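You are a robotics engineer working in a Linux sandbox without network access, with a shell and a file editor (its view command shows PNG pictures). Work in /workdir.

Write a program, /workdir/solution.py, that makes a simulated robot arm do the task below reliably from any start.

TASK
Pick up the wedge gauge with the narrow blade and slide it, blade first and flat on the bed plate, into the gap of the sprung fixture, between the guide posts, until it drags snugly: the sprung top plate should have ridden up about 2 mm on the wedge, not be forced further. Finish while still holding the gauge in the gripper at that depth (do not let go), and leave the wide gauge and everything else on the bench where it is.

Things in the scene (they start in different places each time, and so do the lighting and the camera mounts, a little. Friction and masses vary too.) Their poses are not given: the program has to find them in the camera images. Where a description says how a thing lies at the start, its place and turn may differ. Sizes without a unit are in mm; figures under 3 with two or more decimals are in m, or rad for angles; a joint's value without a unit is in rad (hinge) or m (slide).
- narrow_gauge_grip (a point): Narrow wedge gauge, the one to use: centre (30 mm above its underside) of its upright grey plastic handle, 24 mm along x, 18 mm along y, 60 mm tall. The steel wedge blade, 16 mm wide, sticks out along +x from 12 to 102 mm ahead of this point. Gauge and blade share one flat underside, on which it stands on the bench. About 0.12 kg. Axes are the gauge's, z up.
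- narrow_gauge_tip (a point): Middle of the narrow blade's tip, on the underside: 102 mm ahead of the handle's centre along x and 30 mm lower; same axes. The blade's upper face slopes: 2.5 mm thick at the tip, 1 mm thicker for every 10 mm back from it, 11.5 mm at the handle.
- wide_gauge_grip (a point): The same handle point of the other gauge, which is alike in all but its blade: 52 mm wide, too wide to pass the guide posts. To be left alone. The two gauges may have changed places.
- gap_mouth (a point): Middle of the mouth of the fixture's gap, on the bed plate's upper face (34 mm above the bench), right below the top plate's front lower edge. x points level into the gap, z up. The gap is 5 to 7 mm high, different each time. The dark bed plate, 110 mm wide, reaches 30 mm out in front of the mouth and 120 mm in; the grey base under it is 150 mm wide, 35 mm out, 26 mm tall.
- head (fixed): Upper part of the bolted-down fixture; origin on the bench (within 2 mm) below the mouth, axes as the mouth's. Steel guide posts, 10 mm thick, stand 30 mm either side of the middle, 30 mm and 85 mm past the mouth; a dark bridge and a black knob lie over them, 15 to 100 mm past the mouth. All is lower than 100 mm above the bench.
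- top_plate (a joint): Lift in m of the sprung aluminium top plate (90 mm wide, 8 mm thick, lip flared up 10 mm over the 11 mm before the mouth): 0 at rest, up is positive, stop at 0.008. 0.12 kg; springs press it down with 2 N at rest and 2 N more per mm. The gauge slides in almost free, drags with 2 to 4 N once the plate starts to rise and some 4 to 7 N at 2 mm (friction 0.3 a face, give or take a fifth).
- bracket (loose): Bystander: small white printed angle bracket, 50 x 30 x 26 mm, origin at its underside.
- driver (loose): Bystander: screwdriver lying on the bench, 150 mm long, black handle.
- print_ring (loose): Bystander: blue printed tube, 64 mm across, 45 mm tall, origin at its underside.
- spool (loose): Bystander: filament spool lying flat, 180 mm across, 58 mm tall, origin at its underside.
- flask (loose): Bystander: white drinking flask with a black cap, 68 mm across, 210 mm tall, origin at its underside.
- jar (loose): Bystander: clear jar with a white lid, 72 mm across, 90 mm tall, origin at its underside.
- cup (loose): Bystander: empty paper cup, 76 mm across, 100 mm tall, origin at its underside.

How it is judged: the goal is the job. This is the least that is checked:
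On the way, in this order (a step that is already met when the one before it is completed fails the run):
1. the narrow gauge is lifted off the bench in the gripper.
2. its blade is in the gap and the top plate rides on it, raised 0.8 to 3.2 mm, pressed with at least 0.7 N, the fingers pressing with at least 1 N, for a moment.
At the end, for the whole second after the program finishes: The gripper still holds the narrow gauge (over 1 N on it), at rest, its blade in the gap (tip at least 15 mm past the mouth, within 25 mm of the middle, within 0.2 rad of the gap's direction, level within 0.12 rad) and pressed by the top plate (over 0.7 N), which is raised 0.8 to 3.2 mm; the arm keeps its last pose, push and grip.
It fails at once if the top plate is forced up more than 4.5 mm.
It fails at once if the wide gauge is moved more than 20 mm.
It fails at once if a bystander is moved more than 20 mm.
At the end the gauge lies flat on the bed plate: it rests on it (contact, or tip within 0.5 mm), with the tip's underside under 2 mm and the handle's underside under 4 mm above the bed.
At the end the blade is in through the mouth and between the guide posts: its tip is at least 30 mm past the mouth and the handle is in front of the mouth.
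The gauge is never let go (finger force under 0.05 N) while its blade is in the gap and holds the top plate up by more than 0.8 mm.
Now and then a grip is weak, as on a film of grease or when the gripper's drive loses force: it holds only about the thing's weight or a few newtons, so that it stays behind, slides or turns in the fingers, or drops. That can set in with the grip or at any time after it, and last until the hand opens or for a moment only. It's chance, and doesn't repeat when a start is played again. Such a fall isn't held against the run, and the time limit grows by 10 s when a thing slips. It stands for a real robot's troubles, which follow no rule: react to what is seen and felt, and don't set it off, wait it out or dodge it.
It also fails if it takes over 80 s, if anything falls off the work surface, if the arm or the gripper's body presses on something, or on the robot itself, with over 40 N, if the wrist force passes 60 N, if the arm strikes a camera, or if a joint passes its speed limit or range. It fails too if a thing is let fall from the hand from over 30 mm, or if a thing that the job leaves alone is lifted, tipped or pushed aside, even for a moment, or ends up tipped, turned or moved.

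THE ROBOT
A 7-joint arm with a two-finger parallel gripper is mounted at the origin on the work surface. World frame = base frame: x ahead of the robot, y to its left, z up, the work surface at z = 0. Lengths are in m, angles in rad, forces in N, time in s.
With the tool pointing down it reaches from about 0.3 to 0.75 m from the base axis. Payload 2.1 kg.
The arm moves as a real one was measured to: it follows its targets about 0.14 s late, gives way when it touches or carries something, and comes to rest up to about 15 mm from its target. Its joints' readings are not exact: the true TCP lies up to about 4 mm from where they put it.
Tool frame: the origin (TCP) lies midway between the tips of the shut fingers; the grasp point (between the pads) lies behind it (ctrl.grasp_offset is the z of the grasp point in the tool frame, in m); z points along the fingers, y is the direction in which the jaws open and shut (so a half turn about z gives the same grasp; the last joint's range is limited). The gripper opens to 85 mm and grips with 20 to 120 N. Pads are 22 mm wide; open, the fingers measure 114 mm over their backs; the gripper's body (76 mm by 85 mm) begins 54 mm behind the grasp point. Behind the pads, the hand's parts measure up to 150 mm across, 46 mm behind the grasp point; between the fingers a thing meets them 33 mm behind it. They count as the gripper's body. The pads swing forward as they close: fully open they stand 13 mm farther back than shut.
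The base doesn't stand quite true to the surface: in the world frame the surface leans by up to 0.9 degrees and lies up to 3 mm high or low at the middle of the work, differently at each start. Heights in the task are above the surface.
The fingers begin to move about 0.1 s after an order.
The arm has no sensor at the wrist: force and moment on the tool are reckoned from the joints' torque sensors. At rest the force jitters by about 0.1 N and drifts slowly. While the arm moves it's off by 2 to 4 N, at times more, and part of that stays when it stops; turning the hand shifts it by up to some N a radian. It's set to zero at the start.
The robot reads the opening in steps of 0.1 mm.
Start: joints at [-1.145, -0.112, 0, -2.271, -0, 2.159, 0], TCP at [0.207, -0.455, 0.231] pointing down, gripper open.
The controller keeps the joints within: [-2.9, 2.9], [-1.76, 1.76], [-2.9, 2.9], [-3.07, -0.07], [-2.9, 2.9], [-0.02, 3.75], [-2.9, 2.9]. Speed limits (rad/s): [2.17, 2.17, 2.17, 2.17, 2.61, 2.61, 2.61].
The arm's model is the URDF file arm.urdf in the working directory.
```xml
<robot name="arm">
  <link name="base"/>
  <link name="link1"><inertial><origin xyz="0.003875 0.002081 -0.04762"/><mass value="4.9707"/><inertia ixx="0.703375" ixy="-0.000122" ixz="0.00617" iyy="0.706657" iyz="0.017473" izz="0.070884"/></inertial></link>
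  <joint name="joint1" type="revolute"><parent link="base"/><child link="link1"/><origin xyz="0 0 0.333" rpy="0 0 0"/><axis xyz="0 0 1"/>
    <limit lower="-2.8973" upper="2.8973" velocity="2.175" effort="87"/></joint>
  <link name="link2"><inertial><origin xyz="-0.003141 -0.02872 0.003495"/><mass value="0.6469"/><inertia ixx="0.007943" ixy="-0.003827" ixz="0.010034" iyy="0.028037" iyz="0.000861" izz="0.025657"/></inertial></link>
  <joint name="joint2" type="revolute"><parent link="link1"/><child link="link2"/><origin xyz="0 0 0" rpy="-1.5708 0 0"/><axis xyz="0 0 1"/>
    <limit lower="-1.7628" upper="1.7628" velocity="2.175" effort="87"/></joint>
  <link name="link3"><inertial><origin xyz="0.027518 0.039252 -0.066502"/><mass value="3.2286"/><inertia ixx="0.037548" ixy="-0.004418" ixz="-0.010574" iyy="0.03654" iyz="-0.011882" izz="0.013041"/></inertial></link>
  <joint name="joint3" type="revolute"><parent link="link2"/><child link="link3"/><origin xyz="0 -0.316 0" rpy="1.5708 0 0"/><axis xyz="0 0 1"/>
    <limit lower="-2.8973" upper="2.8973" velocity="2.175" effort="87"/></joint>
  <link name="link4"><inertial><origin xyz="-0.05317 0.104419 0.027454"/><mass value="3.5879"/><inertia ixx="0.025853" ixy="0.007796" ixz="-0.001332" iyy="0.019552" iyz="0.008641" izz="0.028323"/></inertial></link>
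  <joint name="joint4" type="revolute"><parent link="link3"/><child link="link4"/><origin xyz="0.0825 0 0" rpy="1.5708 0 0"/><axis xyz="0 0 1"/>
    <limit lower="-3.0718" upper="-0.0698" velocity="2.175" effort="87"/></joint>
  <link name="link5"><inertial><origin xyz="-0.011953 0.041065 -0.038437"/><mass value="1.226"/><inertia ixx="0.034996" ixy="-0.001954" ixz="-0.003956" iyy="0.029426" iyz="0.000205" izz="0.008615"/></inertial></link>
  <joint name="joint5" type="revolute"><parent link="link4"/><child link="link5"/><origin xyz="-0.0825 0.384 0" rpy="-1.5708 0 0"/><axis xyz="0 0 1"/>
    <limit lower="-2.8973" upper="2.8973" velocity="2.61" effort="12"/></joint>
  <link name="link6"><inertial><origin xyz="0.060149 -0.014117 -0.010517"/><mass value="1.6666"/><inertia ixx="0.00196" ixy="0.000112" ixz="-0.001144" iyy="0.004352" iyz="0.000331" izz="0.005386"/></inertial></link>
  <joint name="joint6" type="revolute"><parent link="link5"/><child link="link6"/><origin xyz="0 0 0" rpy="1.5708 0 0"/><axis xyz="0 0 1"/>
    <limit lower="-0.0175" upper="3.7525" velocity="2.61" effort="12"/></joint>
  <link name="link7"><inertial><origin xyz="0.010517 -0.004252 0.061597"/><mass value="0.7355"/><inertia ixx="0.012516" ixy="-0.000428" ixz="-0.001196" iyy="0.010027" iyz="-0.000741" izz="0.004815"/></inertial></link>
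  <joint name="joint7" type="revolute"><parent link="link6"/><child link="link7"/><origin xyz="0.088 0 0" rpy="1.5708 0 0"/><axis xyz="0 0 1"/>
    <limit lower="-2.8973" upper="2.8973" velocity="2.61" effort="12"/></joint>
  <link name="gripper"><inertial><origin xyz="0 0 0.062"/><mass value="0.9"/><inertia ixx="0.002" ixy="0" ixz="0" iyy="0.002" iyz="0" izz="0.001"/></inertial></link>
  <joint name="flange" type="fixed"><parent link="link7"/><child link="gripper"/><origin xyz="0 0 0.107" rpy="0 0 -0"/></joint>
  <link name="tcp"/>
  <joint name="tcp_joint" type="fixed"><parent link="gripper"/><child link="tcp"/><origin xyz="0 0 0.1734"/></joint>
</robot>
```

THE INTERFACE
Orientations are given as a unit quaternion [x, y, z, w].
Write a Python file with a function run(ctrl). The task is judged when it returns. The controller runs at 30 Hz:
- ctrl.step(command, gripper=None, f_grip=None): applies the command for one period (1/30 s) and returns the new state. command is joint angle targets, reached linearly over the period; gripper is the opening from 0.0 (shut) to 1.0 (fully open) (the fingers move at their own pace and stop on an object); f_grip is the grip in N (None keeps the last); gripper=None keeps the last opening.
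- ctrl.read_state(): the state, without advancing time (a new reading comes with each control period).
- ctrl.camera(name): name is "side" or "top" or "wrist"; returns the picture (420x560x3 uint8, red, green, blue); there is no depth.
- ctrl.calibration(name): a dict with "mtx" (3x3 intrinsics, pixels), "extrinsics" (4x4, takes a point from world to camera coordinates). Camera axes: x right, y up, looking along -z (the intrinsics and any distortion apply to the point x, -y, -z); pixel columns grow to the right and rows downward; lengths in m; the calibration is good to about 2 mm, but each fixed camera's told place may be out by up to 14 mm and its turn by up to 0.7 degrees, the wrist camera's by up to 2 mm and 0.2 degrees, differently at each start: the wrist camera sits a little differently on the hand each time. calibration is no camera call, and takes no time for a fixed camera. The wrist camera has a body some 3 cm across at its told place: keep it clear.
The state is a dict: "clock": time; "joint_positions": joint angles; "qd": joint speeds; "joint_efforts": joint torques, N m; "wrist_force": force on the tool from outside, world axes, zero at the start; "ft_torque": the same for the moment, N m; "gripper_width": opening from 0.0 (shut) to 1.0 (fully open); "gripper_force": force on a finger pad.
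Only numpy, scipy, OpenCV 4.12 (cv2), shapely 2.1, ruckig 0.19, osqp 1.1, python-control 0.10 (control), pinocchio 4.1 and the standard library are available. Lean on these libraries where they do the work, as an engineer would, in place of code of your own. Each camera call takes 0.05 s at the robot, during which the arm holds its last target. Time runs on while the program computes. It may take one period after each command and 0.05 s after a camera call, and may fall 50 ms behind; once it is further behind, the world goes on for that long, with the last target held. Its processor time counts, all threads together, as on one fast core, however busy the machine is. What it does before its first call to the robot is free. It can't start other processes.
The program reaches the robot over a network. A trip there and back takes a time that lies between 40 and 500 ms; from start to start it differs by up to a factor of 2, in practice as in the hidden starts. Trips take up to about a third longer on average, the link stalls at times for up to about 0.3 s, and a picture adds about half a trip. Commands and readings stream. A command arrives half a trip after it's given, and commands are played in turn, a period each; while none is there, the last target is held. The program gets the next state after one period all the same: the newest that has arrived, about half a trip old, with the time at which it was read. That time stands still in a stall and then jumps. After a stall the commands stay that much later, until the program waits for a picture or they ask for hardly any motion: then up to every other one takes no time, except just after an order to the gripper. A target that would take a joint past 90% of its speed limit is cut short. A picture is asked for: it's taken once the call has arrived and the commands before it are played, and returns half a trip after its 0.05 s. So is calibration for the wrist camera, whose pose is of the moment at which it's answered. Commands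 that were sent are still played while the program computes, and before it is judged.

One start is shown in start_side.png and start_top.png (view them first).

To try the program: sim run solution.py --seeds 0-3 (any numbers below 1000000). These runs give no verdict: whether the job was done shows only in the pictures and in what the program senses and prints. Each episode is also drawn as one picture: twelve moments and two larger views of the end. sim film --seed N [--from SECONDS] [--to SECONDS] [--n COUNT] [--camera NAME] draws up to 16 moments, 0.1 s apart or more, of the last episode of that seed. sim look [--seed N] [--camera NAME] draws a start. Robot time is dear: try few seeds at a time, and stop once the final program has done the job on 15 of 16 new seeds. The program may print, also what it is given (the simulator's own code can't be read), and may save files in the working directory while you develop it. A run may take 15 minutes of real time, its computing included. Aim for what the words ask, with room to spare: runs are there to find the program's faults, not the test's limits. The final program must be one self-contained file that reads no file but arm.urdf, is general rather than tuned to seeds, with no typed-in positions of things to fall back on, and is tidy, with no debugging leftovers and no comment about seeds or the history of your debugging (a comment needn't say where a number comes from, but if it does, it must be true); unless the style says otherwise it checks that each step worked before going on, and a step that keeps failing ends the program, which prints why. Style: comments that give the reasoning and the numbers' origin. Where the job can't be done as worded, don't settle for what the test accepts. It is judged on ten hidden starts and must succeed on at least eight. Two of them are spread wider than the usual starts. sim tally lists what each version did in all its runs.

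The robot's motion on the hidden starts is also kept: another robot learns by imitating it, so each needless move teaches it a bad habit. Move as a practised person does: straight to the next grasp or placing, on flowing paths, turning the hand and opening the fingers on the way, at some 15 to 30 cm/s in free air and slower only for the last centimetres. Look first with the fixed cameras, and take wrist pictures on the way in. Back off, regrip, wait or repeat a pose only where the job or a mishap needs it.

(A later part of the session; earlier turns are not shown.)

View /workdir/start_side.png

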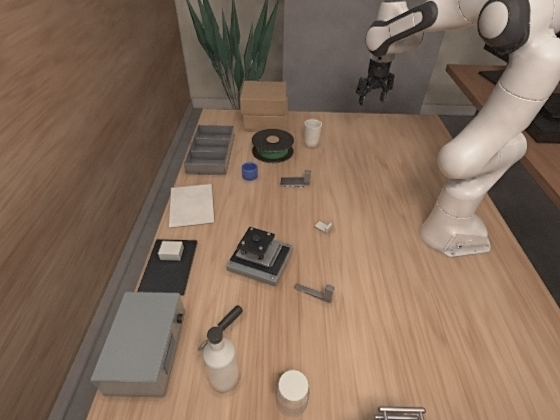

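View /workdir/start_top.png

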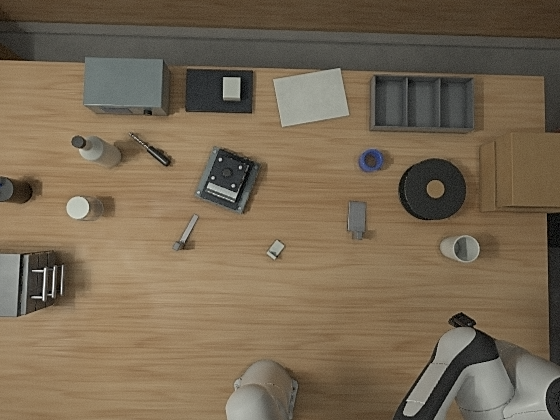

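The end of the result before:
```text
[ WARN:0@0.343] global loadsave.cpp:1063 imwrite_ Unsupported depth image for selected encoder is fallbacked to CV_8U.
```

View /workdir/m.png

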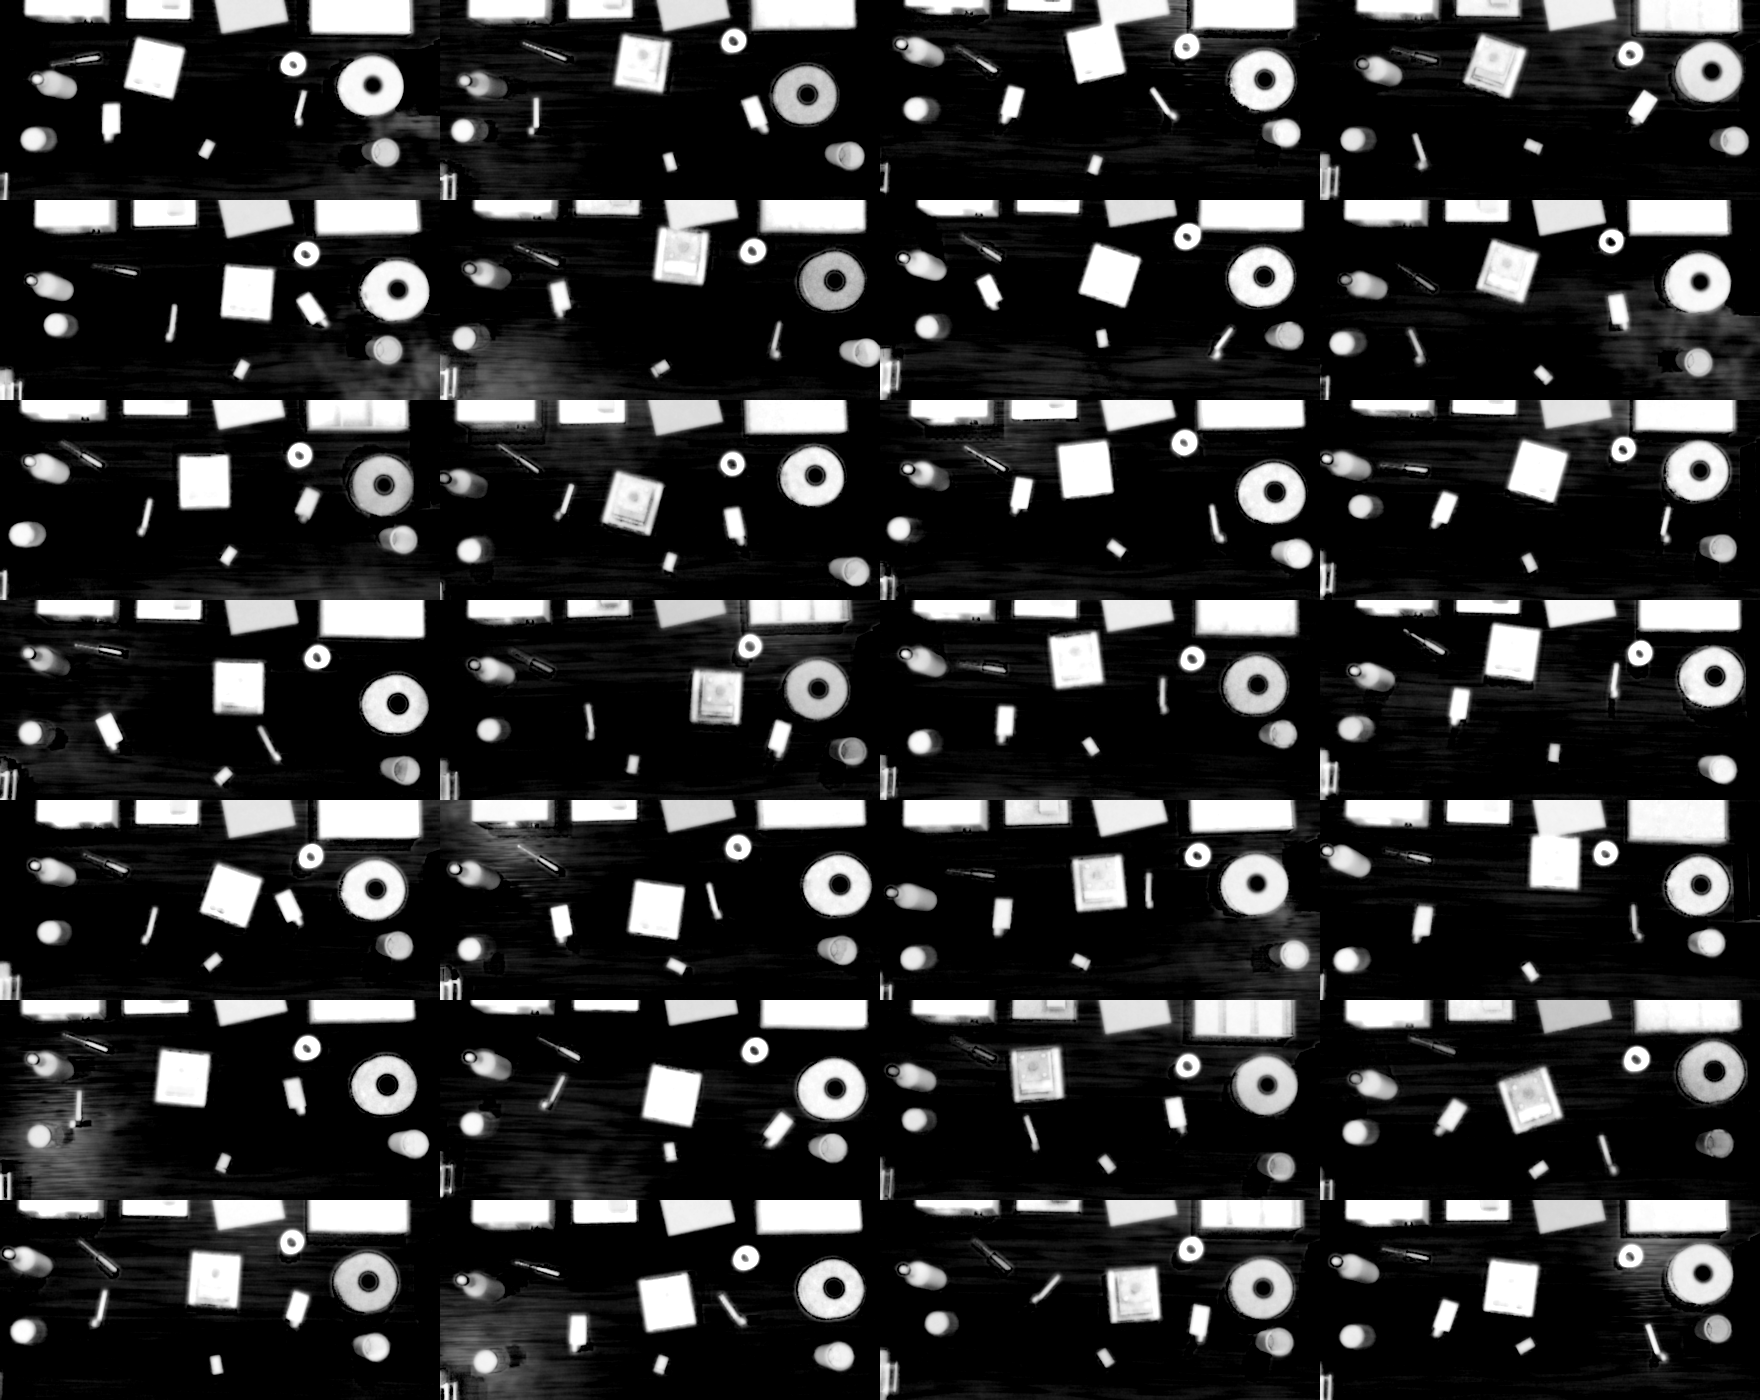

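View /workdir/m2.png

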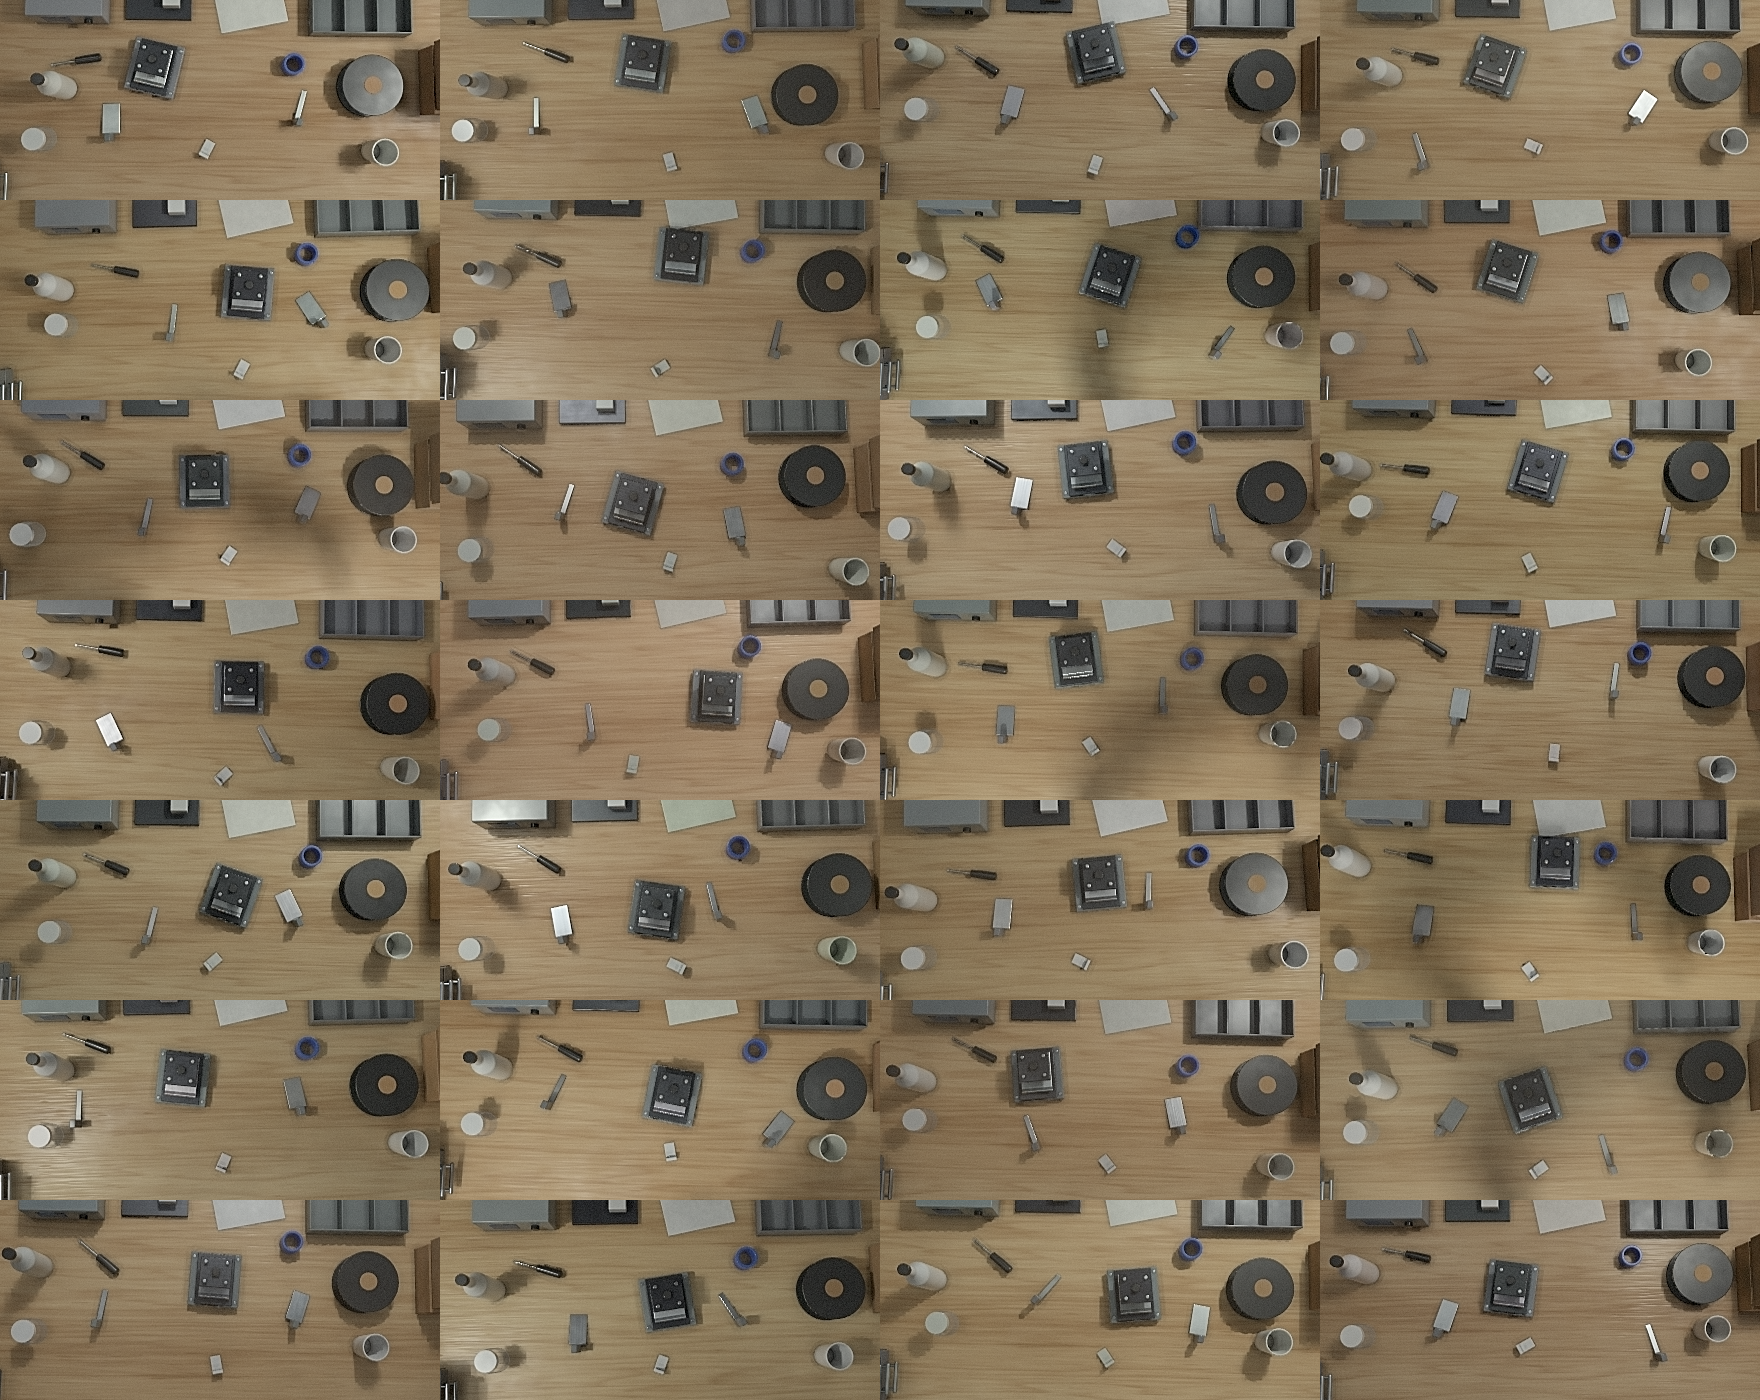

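```bash
cd /workdir; cat > lib0.py <<'E'
import numpy as np, pinocchio as pin, pickle
from scipy.spatial.transform import Rotation as Rot
M=pin.buildModelFromUrdf('arm.urdf');D=M.createData();F=M.getFrameId('tcp')
def fk(q):
    pin.framesForwardKinematics(M,D,np.asarray(q));return D.oMf[F].homogeneous.copy()
def jac(q): return pin.computeFrameJacobian(M,D,np.asarray(q),F,pin.LOCAL_WORLD_ALIGNED)
def ik(T,q):
    q=q.copy();k=[0,1,3,4,5,6]
    for i in range(30):
        C=fk(q);e=np.r_[T[:3,3]-C[:3,3],pin.log3(T[:3,:3]@C[:3,:3].T)]
        if np.abs(e).max()<1e-6:break
        q[k]+=np.clip(np.linalg.solve(jac(q)[:,k],e),-.3,.3)
    return q
def pose(p,yaw,tilt=0):
    T=np.eye(4);T[:3,3]=p;T[:3,:3]=Rot.from_euler('ZYX',[yaw,-tilt,np.pi]).as_matrix();return T
def back(cal,uv,z):
    K=cal['mtx'];C=np.linalg.inv(cal['extrinsics']);d=C[:3,:3]@np.array([(uv[0]-K[0,2])/K[0,0],-(uv[1]-K[1,2])/K[1,1],-1])
    return C[:3,3]+d*(z-C[2,3])/d[2]
class A:
    def __init__(s,c): s.c=c;s.s=c.read_state();s.q=s.s['joint_positions'].copy();s.log=[];s.pics=[]
    def step(s,q,**k): s.q=q;s.s=s.c.step(q,**k);s.log.append((q.copy(),s.s))
    def go(s,T,t,lin=False,**k):
        A_=fk(s.q);w=pin.log3(T[:3,:3]@A_[:3,:3].T);n=int(t*30)
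        for i in range(1,n+1):
            u=i/n
            if not lin:u=u**3*(10-15*u+6*u*u)
            B=np.eye(4);B[:3,3]=A_[:3,3]+u*(T[:3,3]-A_[:3,3]);B[:3,:3]=pin.exp3(w*u)@A_[:3,:3]
            s.step(ik(B,s.q),**k)
    def hold(s,t,**k):
        for i in range(int(t*30)):s.step(s.q,**k)
    def pic(s):
        im=s.c.camera('wrist');a=s.c.read_state();cal=s.c.calibration('wrist');s.pics.append((im,cal,a,s.c.read_state(),len(s.log)))
    def save(s,n): pickle.dump((s.log,s.pics),open(n,'wb'))
E
cat lib0.py > probe1.py; cat >> probe1.py <<'E'
def run(c):
    a=A(c);cal=c.calibration('top')
    h=back(cal,(385,254),.06);t=back(cal,(380,219),0);yaw=np.arctan2(*(t-h)[[1,0]]);print(h,t,yaw)
    l=back(cal,(294,178),.055);r=back(cal,(325,187),.055);m=(l+r)/2;fy=np.arctan2(*(l-r)[[1,0]])-np.pi/2;print(m,fy)
    u=np.array([np.cos(fy),np.sin(fy),0]);v=np.array([-u[1],u[0],0]);m[2]=0;h[2]=0;Z=np.array([0,0,1.])
    a.go(pose(h+.2*Z,yaw,0),2,gripper=.6);a.hold(.7);a.pic()
    a.go(pose(h+.11*Z,yaw,0),1);a.hold(.7);a.pic()
    a.go(pose(h+.11*Z,yaw,.4),1);a.hold(.7);a.pic()
    a.go(pose(m+.2*Z,fy,0),2,gripper=1);a.hold(.7);a.pic()
    a.go(pose(m+.15*Z+.06*u,fy,0),1);a.hold(.7);a.pic()
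    a.go(pose(m+.15*Z+.05*u,fy+.9,0.2),1.5);a.hold(.7);a.pic()
    a.go(pose(m+.15*Z+.05*u,fy-.9,0.2),2);a.hold(.7);a.pic()
    a.go(pose(m+.13*Z-.03*u,fy,0.4),1.5);a.hold(.7);a.pic()
    a.go(pose(m+.07*Z-.13*u,fy,0.4),1.5,gripper=.21);a.hold(.7);a.pic()
    a.go(pose(m+.07*Z-.055*u,fy,0.4),4,lin=True);a.hold(1.5);a.pic()
    a.go(pose(m+.07*Z-.13*u,fy,0.),1.5);a.hold(.7);a.pic()
    a.go(pose(m+.07*Z-.055*u,fy,0.),2,lin=True);a.hold(1);a.pic()
    a.save('d/p1.pkl')
E
sim run probe1.py --seeds 0; python3 -c "
import pickle,cv2,numpy as np
l,p=pickle.load(open('d/p1.pkl','rb'));I=[x[0][...,::-1] for x in p]
cv2.imwrite('m.png',np.vstack([np.hstack(I[i*3:i*3+3]) for i in range(4)]))"; python3 -c "import matplotlib"
```

View /workdir/m.png

```text
seed 0: ran (44.9 s)
  peaks (forces smoothed over 0.04 s; joint_speed as a share of its limit): {'wrist_N': 1.15, 'joint_speed': 0.83}
  printed:
    [ 0.40458743 -0.3240435   0.06      ] [ 0.50599369 -0.3285724   0.        ] -0.04463123301176912
    [ 0.6114966  -0.11549157  0.055     ] -0.2991503242395037
seed 0 drawn, picture: /workdir/pics/film_2_0.png
1 run
```

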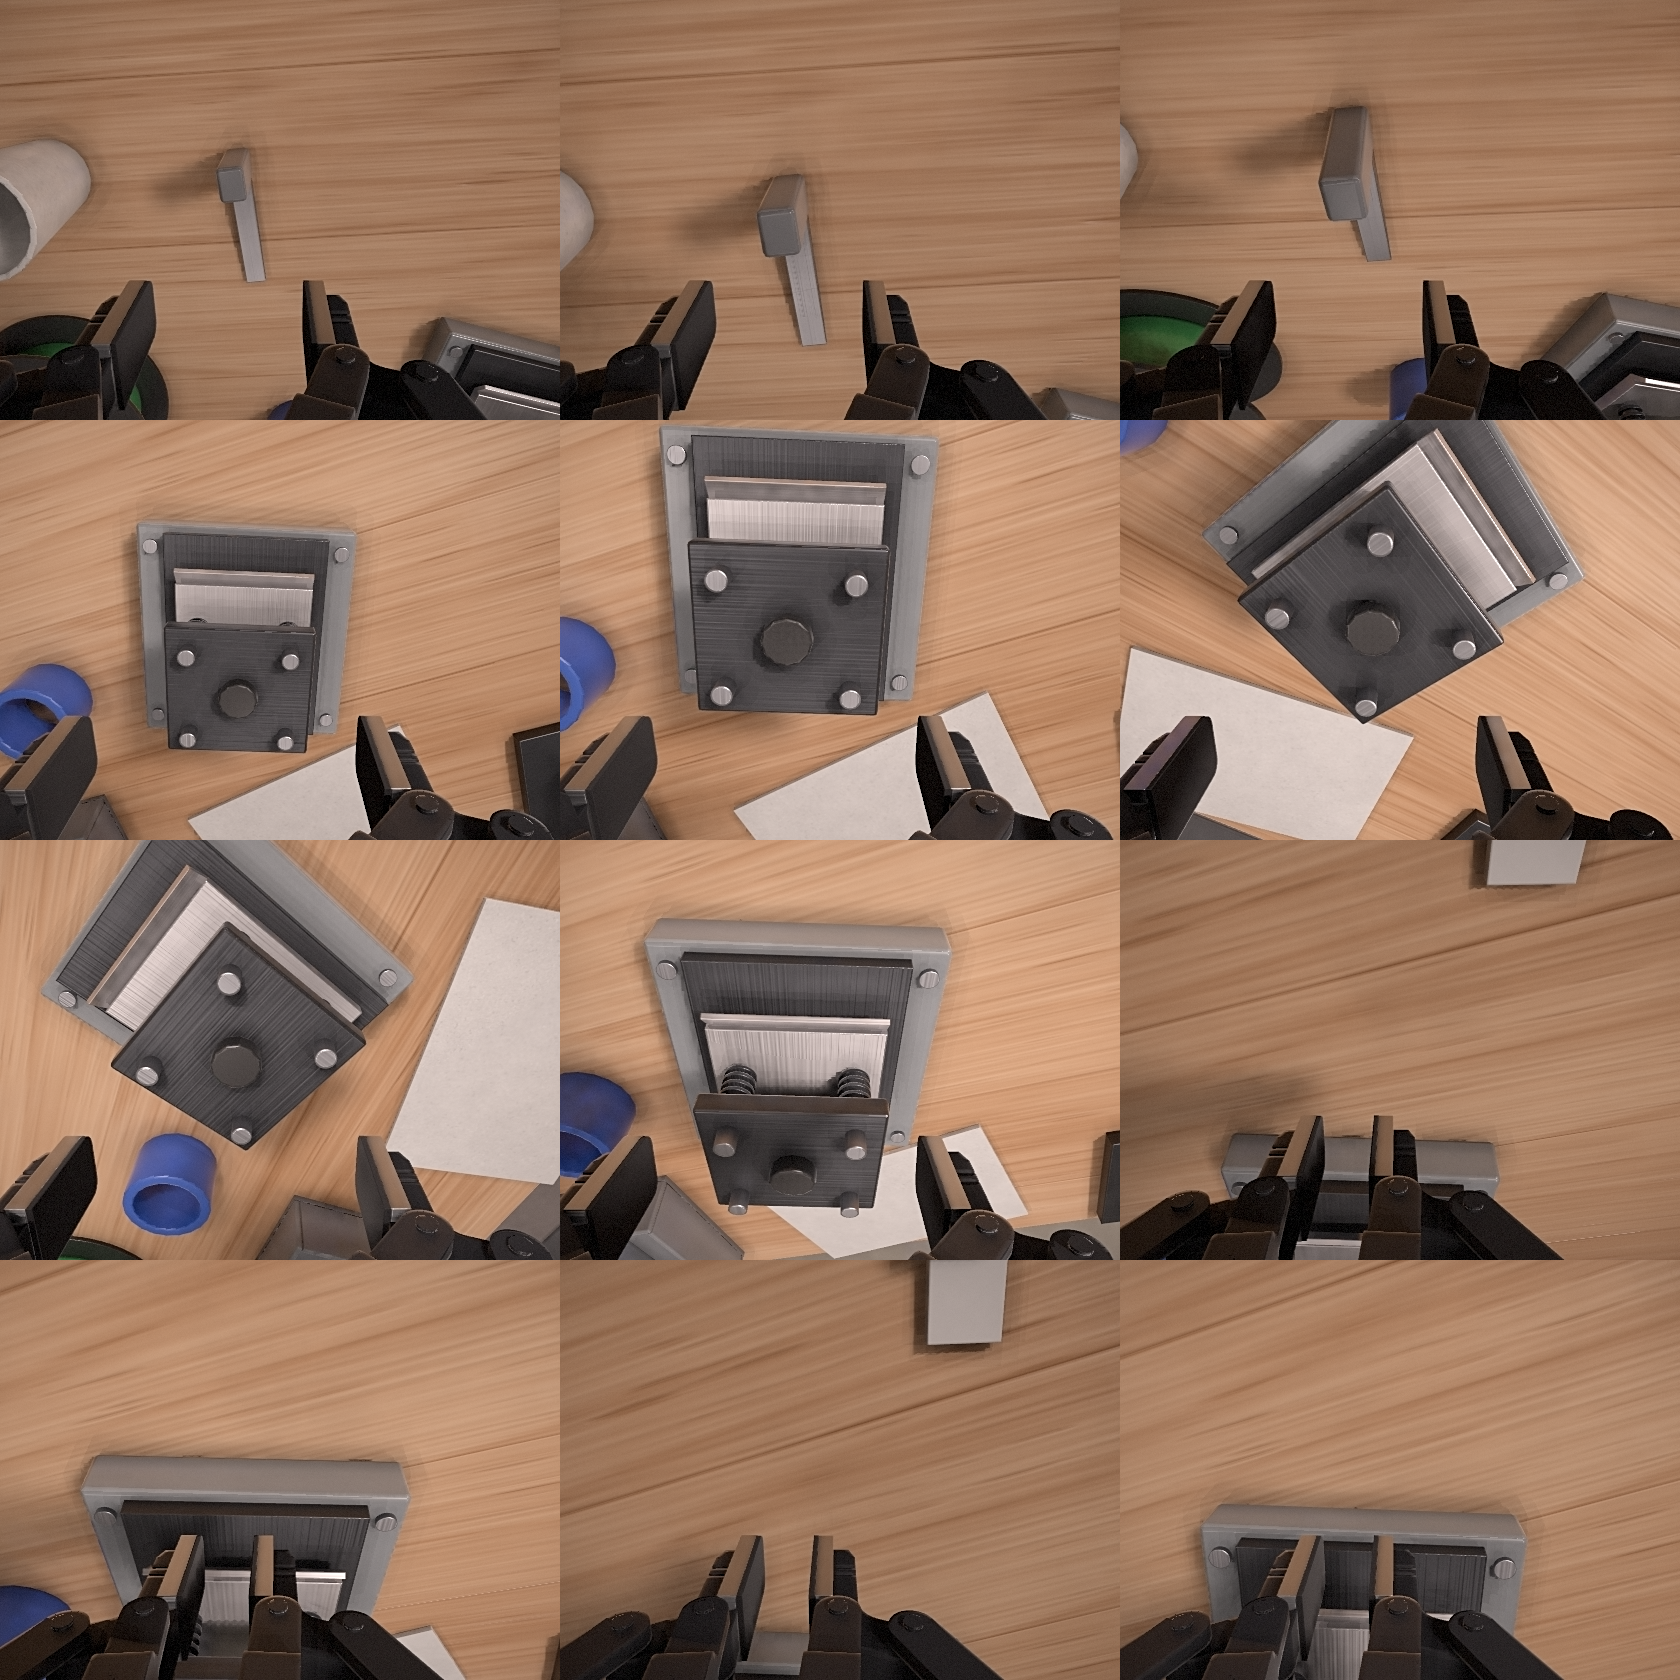

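```bash
cd /workdir; cat > pl.py <<'E'
import sys,pickle,numpy as np,matplotlib;matplotlib.use('Agg');import matplotlib.pyplot as P
from lib0 import *
np.set_printoptions(precision=4,suppress=True,linewidth=170)
l,p=pickle.load(open(sys.argv[1],'rb'))
t=np.array([s['clock'] for q,s in l]);Q=np.array([q for q,s in l]);Qm=np.array([s['joint_positions'] for q,s in l])
Tc=np.array([fk(q) for q in Q]);Tm=np.array([fk(q) for q in Qm])
f,a=P.subplots(5,1,figsize=(18,14),sharex=True)
a[0].plot(Tc[:,:3,3],'--');a[0].plot(Tm[:,:3,3]);a[1].plot((Tm-Tc)[:,:3,3]*1e3);a[1].set_ylim(-20,20)
a[2].plot(Qm-Q);a[2].set_ylim(-.03,.03);a[2].legend(range(1,8));a[3].plot([s['wrist_force'] for q,s in l]);a[4].plot([s['ft_torque'] for q,s in l])
for x in a:x.grid()
P.tight_layout();P.savefig('m.png')
for im,cal,s,s2,n in p:
    X=np.linalg.inv(fk(s['joint_positions']))@np.linalg.inv(cal['extrinsics'])
    print(n,l[n-1][1]['clock'],s['clock'],s2['clock'],X[:3,3],pin.log3(X[:3,:3]),(s['joint_positions']-l[n-1][0]))
E
python3 pl.py d/p1.pkl
```

View /workdir/m.png

```text
81 2.4667 3.1167 3.575 [-0.0842 -0.0169 -0.1431] [ 2.0404 -2.0403 -0.3434] [-0.0062 -0.0162  0.0082 -0.0212  0.      0.0007  0.0158]
132 5.1833 6.025 6.3833 [-0.0842 -0.0169 -0.1431] [ 2.0404 -2.0403 -0.3434] [-0.0062  0.0058  0.0082  0.0043  0.     -0.008   0.0157]
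183 8.0667 8.75 9.15 [-0.0842 -0.0169 -0.1431] [ 2.0404 -2.0402 -0.3434] [ 0.0021  0.0319 -0.0047  0.0237 -0.0254 -0.0072  0.0262]
264 11.85 12.5333 12.9 [-0.0842 -0.0169 -0.1431] [ 2.0404 -2.0403 -0.3434] [-0.009  -0.0113  0.008  -0.0255  0.0201  0.0206 -0.0242]
315 14.6667 15.325 15.825 [-0.0842 -0.0169 -0.1431] [ 2.0404 -2.0402 -0.3434] [ 0.0008 -0.0087  0.0004 -0.0213  0.0187  0.0115 -0.0144]
381 18.0167 18.675 19.1083 [-0.0842 -0.0169 -0.1431] [ 2.0404 -2.0403 -0.3434] [ 0.0132  0.0332 -0.0084  0.0364 -0.0225 -0.012   0.0281]
462 21.7083 22.5083 23.0083 [-0.0842 -0.0169 -0.1431] [ 2.0404 -2.0402 -0.3434] [-0.0044 -0.0125  0.0007 -0.0257  0.0214  0.0196 -0.0266]
528 25.175 25.7667 26.1833 [-0.0842 -0.0169 -0.1431] [ 2.0404 -2.0403 -0.3434] [ 0.0132  0.0333 -0.0081  0.0303 -0.0244 -0.009   0.0323]
594 28.3167 29.1917 29.5583 [-0.0842 -0.0169 -0.1431] [ 2.0404 -2.0403 -0.3434] [ 0.0206  0.0294 -0.0082  0.0202  0.026  -0.0078 -0.0249]
759 35.0417 35.6333 36.0583 [-0.0842 -0.0169 -0.1431] [ 2.0404 -2.0403 -0.3434] [-0.0065 -0.0122 -0.0033 -0.0168 -0.0283  0.0107  0.0264]
825 38.2333 38.8083 39.2667 [-0.0842 -0.0169 -0.1431] [ 2.0404 -2.0403 -0.3434] [-0.0051  0.0189 -0.0001 -0.0012 -0.0261  0.0226  0.025 ]
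915 42.225 42.925 43.4167 [-0.0842 -0.0169 -0.1431] [ 2.0404 -2.0402 -0.3434] [ 0.0136 -0.0111 -0.006  -0.0215 -0.0226  0.0175  0.0303]
```

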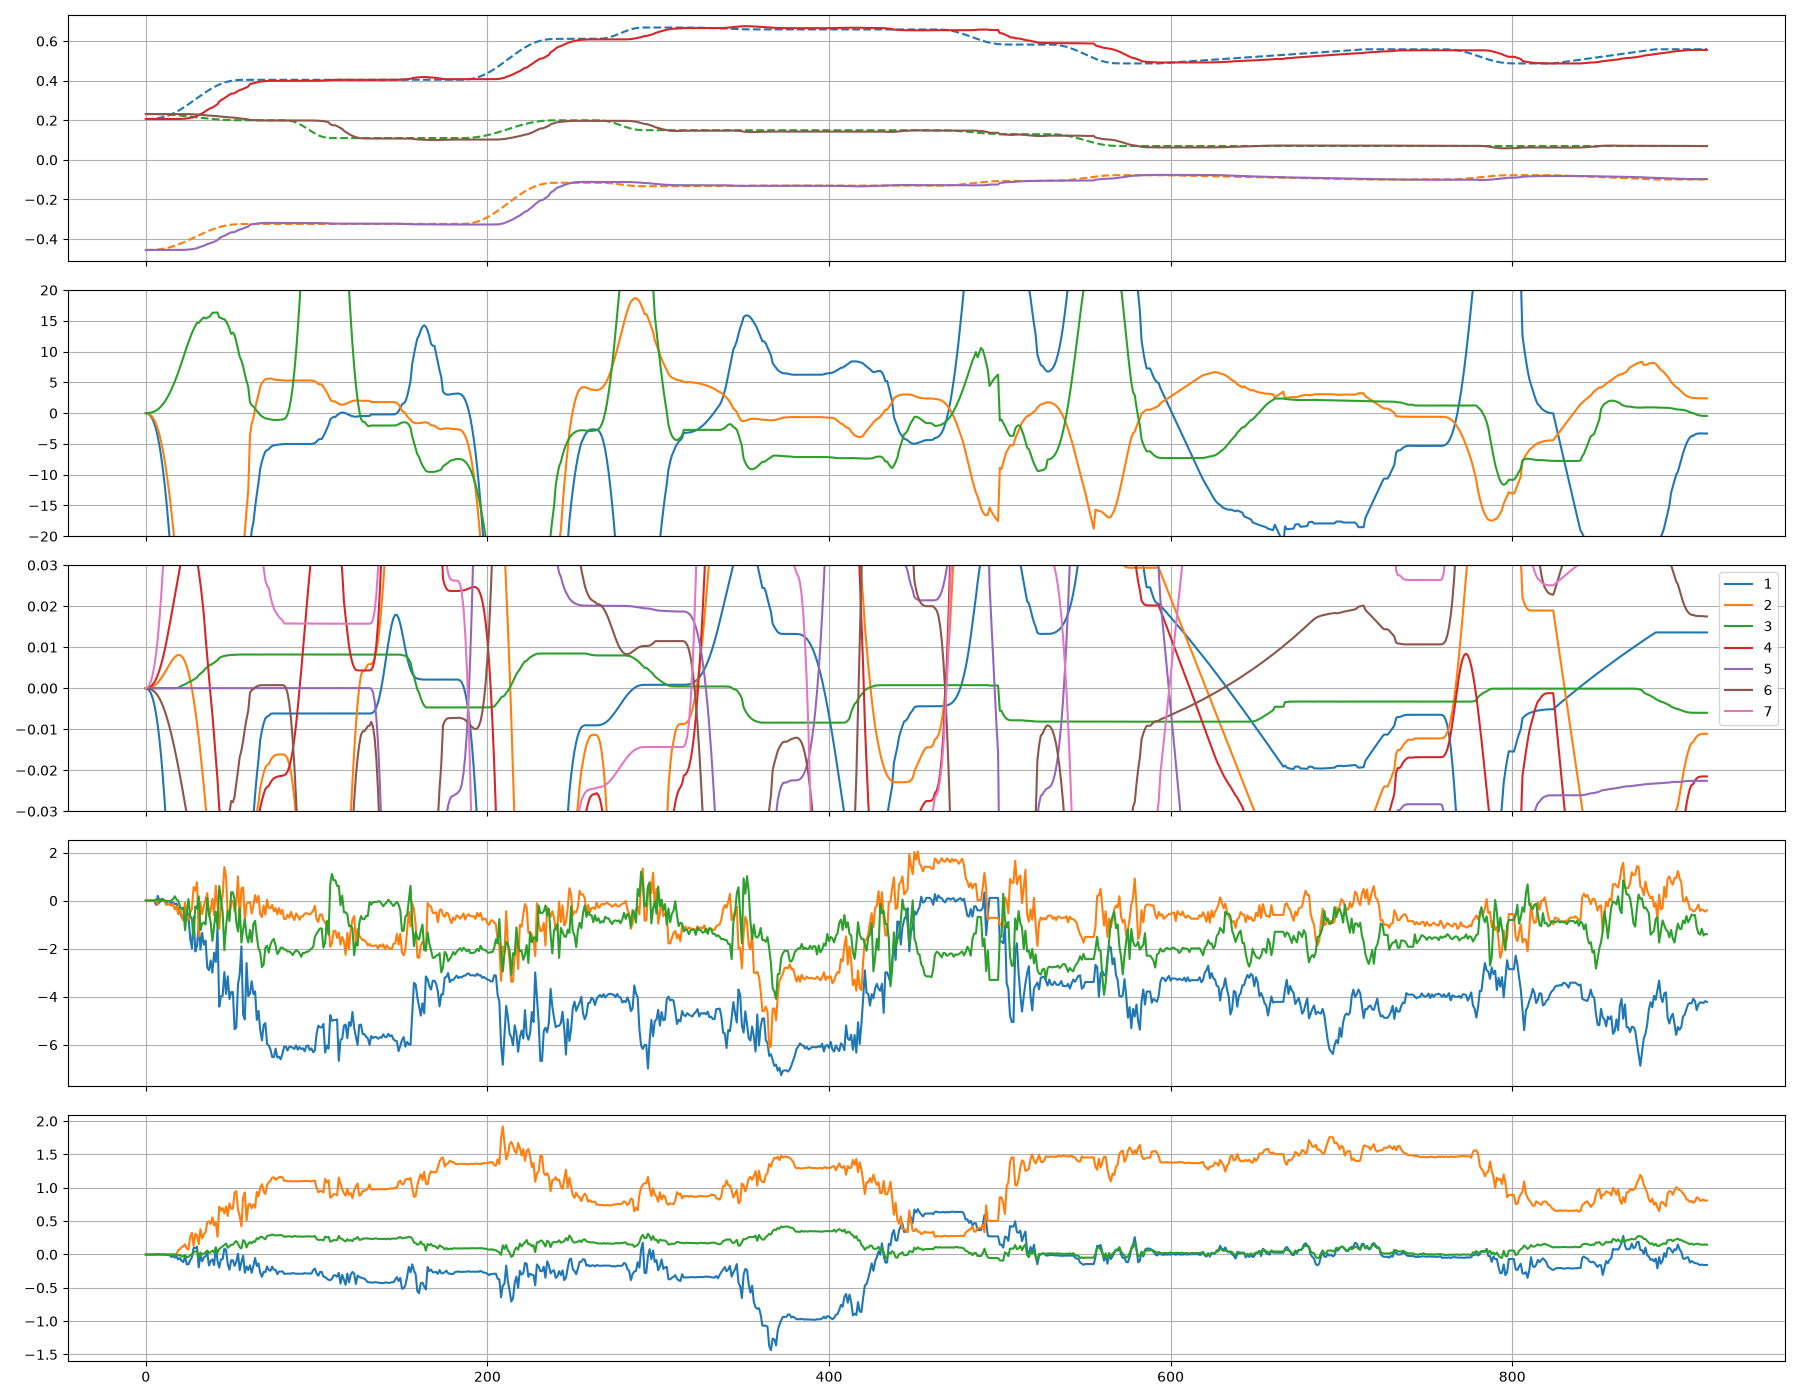

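```bash
cd /workdir; cat > id.py <<'E'
import sys,pickle,numpy as np,matplotlib;matplotlib.use('Agg');import matplotlib.pyplot as P
from lib0 import *
np.set_printoptions(precision=3,suppress=True,linewidth=170)
l,p=pickle.load(open(sys.argv[1],'rb'))
t=np.array([s['clock'] for q,s in l]);Q=np.array([q for q,s in l]);Qm=np.array([s['joint_positions'] for q,s in l]);V=np.array([s['qd'] for q,s in l])
G=M.getFrameId('gripper')
Kq=np.diag([40,30,50,25,35,25,10.]);Kx=np.diag([750,750,750,15,15,15.]);Dq=np.diag([4,6,5,5,3,2,1.]);Dx=np.diag([37,37,37,2,2,2.])
def KD(q):
    J=pin.computeFrameJacobian(M,D,q,G,pin.LOCAL_WORLD_ALIGNED);return Kq+J.T@Kx@J,Dq+J.T@Dx@J
for im,cal,s,s2,n in p:
    print(KD(s['joint_positions'])[0]@(l[n-1][0]-s['joint_positions']))
print(np.diff(t)[:130])
ends=[0]+[x[4] for x in p]
f,a=P.subplots(7,1,figsize=(18,16),sharex=True)
TA=[]
for i0,i1 in zip(ends,ends[1:]):
    k=np.arange(i0,i1);off=np.percentile(t[k][8:]-k[8:]/30,80);tp=off+k/30
    best=None
    for d in np.arange(.2,.7,.01):
        C=np.array([np.interp(t[k],tp+d,Q[k,j]) for j in range(7)]).T
        tau=np.array([KD(Qm[i])[0]@(c-Qm[i])-KD(Qm[i])[1]@V[i] for i,c in zip(k,C)])
        e=np.abs(tau[8:]).mean()
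        if best is None or e<best[0]:best=(e,d,tau)
    print(best[:2]);TA.append(best[2])
TA=np.vstack(TA)
for j in range(7): a[j].plot(TA[:,j]);a[j].plot(np.tanh(V[:,j]*50)*.5,lw=.6);a[j].grid();a[j].set_ylim(-3,3)
P.tight_layout();P.savefig('m.png')
E
python3 id.py d/p1.pkl
```

View /workdir/m.png

```text
[ 0.048  0.221 -0.61   2.292 -0.146  0.636 -0.364]
[ 0.033 -1.09  -0.628  0.535 -0.171  0.446 -0.364]
[-0.33  -3.181 -0.022 -0.514  0.946  0.529 -0.357]
[ 0.234 -0.717 -0.594  2.314 -0.834 -0.068  0.417]
[-0.906 -1.183 -0.906  2.226 -0.854  0.234  0.22 ]
[-2.235 -4.318 -1.059 -0.152  0.887  0.421 -0.365]
[ 0.732 -0.436  0.38   2.179 -0.826 -0.072  0.418]
[-1.954 -3.686 -0.998 -0.546  0.983  0.567 -0.363]
[-1.699 -2.704 -0.425 -0.655 -0.826  0.529  0.413]
[ 0.92   0.334  0.821  1.79   0.971 -0.116 -0.363]
[ 1.042 -3.402  0.89   2.045  0.886 -0.088 -0.364]
[-2.377 -0.094 -1.466  1.921  0.899 -0.127 -0.364]
[0.    0.    0.    0.    0.    0.008 0.033 0.033 0.033 0.075 0.033 0.033 0.017 0.    0.075 0.033 0.033 0.017 0.033 0.033 0.033 0.025 0.025 0.033 0.033 0.033 0.025 0.033
 0.033 0.033 0.058 0.033 0.033 0.033 0.05  0.033 0.033 0.025 0.017 0.033 0.033 0.033 0.075 0.033 0.033 0.025 0.033 0.033 0.033 0.033 0.    0.017 0.033 0.033 0.033 0.017
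 0.025 0.033 0.033 0.033 0.117 0.033 0.017 0.033 0.033 0.033 0.05  0.033 0.033 0.033 0.017 0.008 0.033 0.033 0.033 0.025 0.025 0.033 0.033 0.033 1.117 0.    0.025 0.033
 0.033 0.033 0.075 0.033 0.033 0.05  0.033 0.033 0.033 0.008 0.033 0.033 0.033 0.058 0.033 0.033 0.033 0.008 0.    0.033 0.033 0.033 0.033 0.092 0.033 0.017 0.    0.033
 0.033 0.033 0.033 0.058 0.033 0.033 0.042 0.033 0.033 0.033 0.033 0.033 0.033 0.033 0.017 0.    0.017 0.033]
(np.float64(0.4880920210713588), np.float64(0.47000000000000025))
(np.float64(0.4847512095980147), np.float64(0.5500000000000003))
(np.float64(0.9937597844633475), np.float64(0.5100000000000002))
(np.float64(0.957076913814412), np.float64(0.5000000000000002))
(np.float64(0.850323195066108), np.float64(0.47000000000000025))
(np.float64(1.3142388418705617), np.float64(0.47000000000000025))
(np.float64(1.2044895248614742), np.float64(0.46000000000000024))
(np.float64(1.378682013279523), np.float64(0.49000000000000027))
(np.float64(1.3633864514323013), np.float64(0.6000000000000003))
(np.float64(0.6897896662220281), np.float64(0.6900000000000004))
(np.float64(1.1273403822667092), np.float64(0.47000000000000025))
(np.float64(0.7244059077822224), np.float64(0.6000000000000003))
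```

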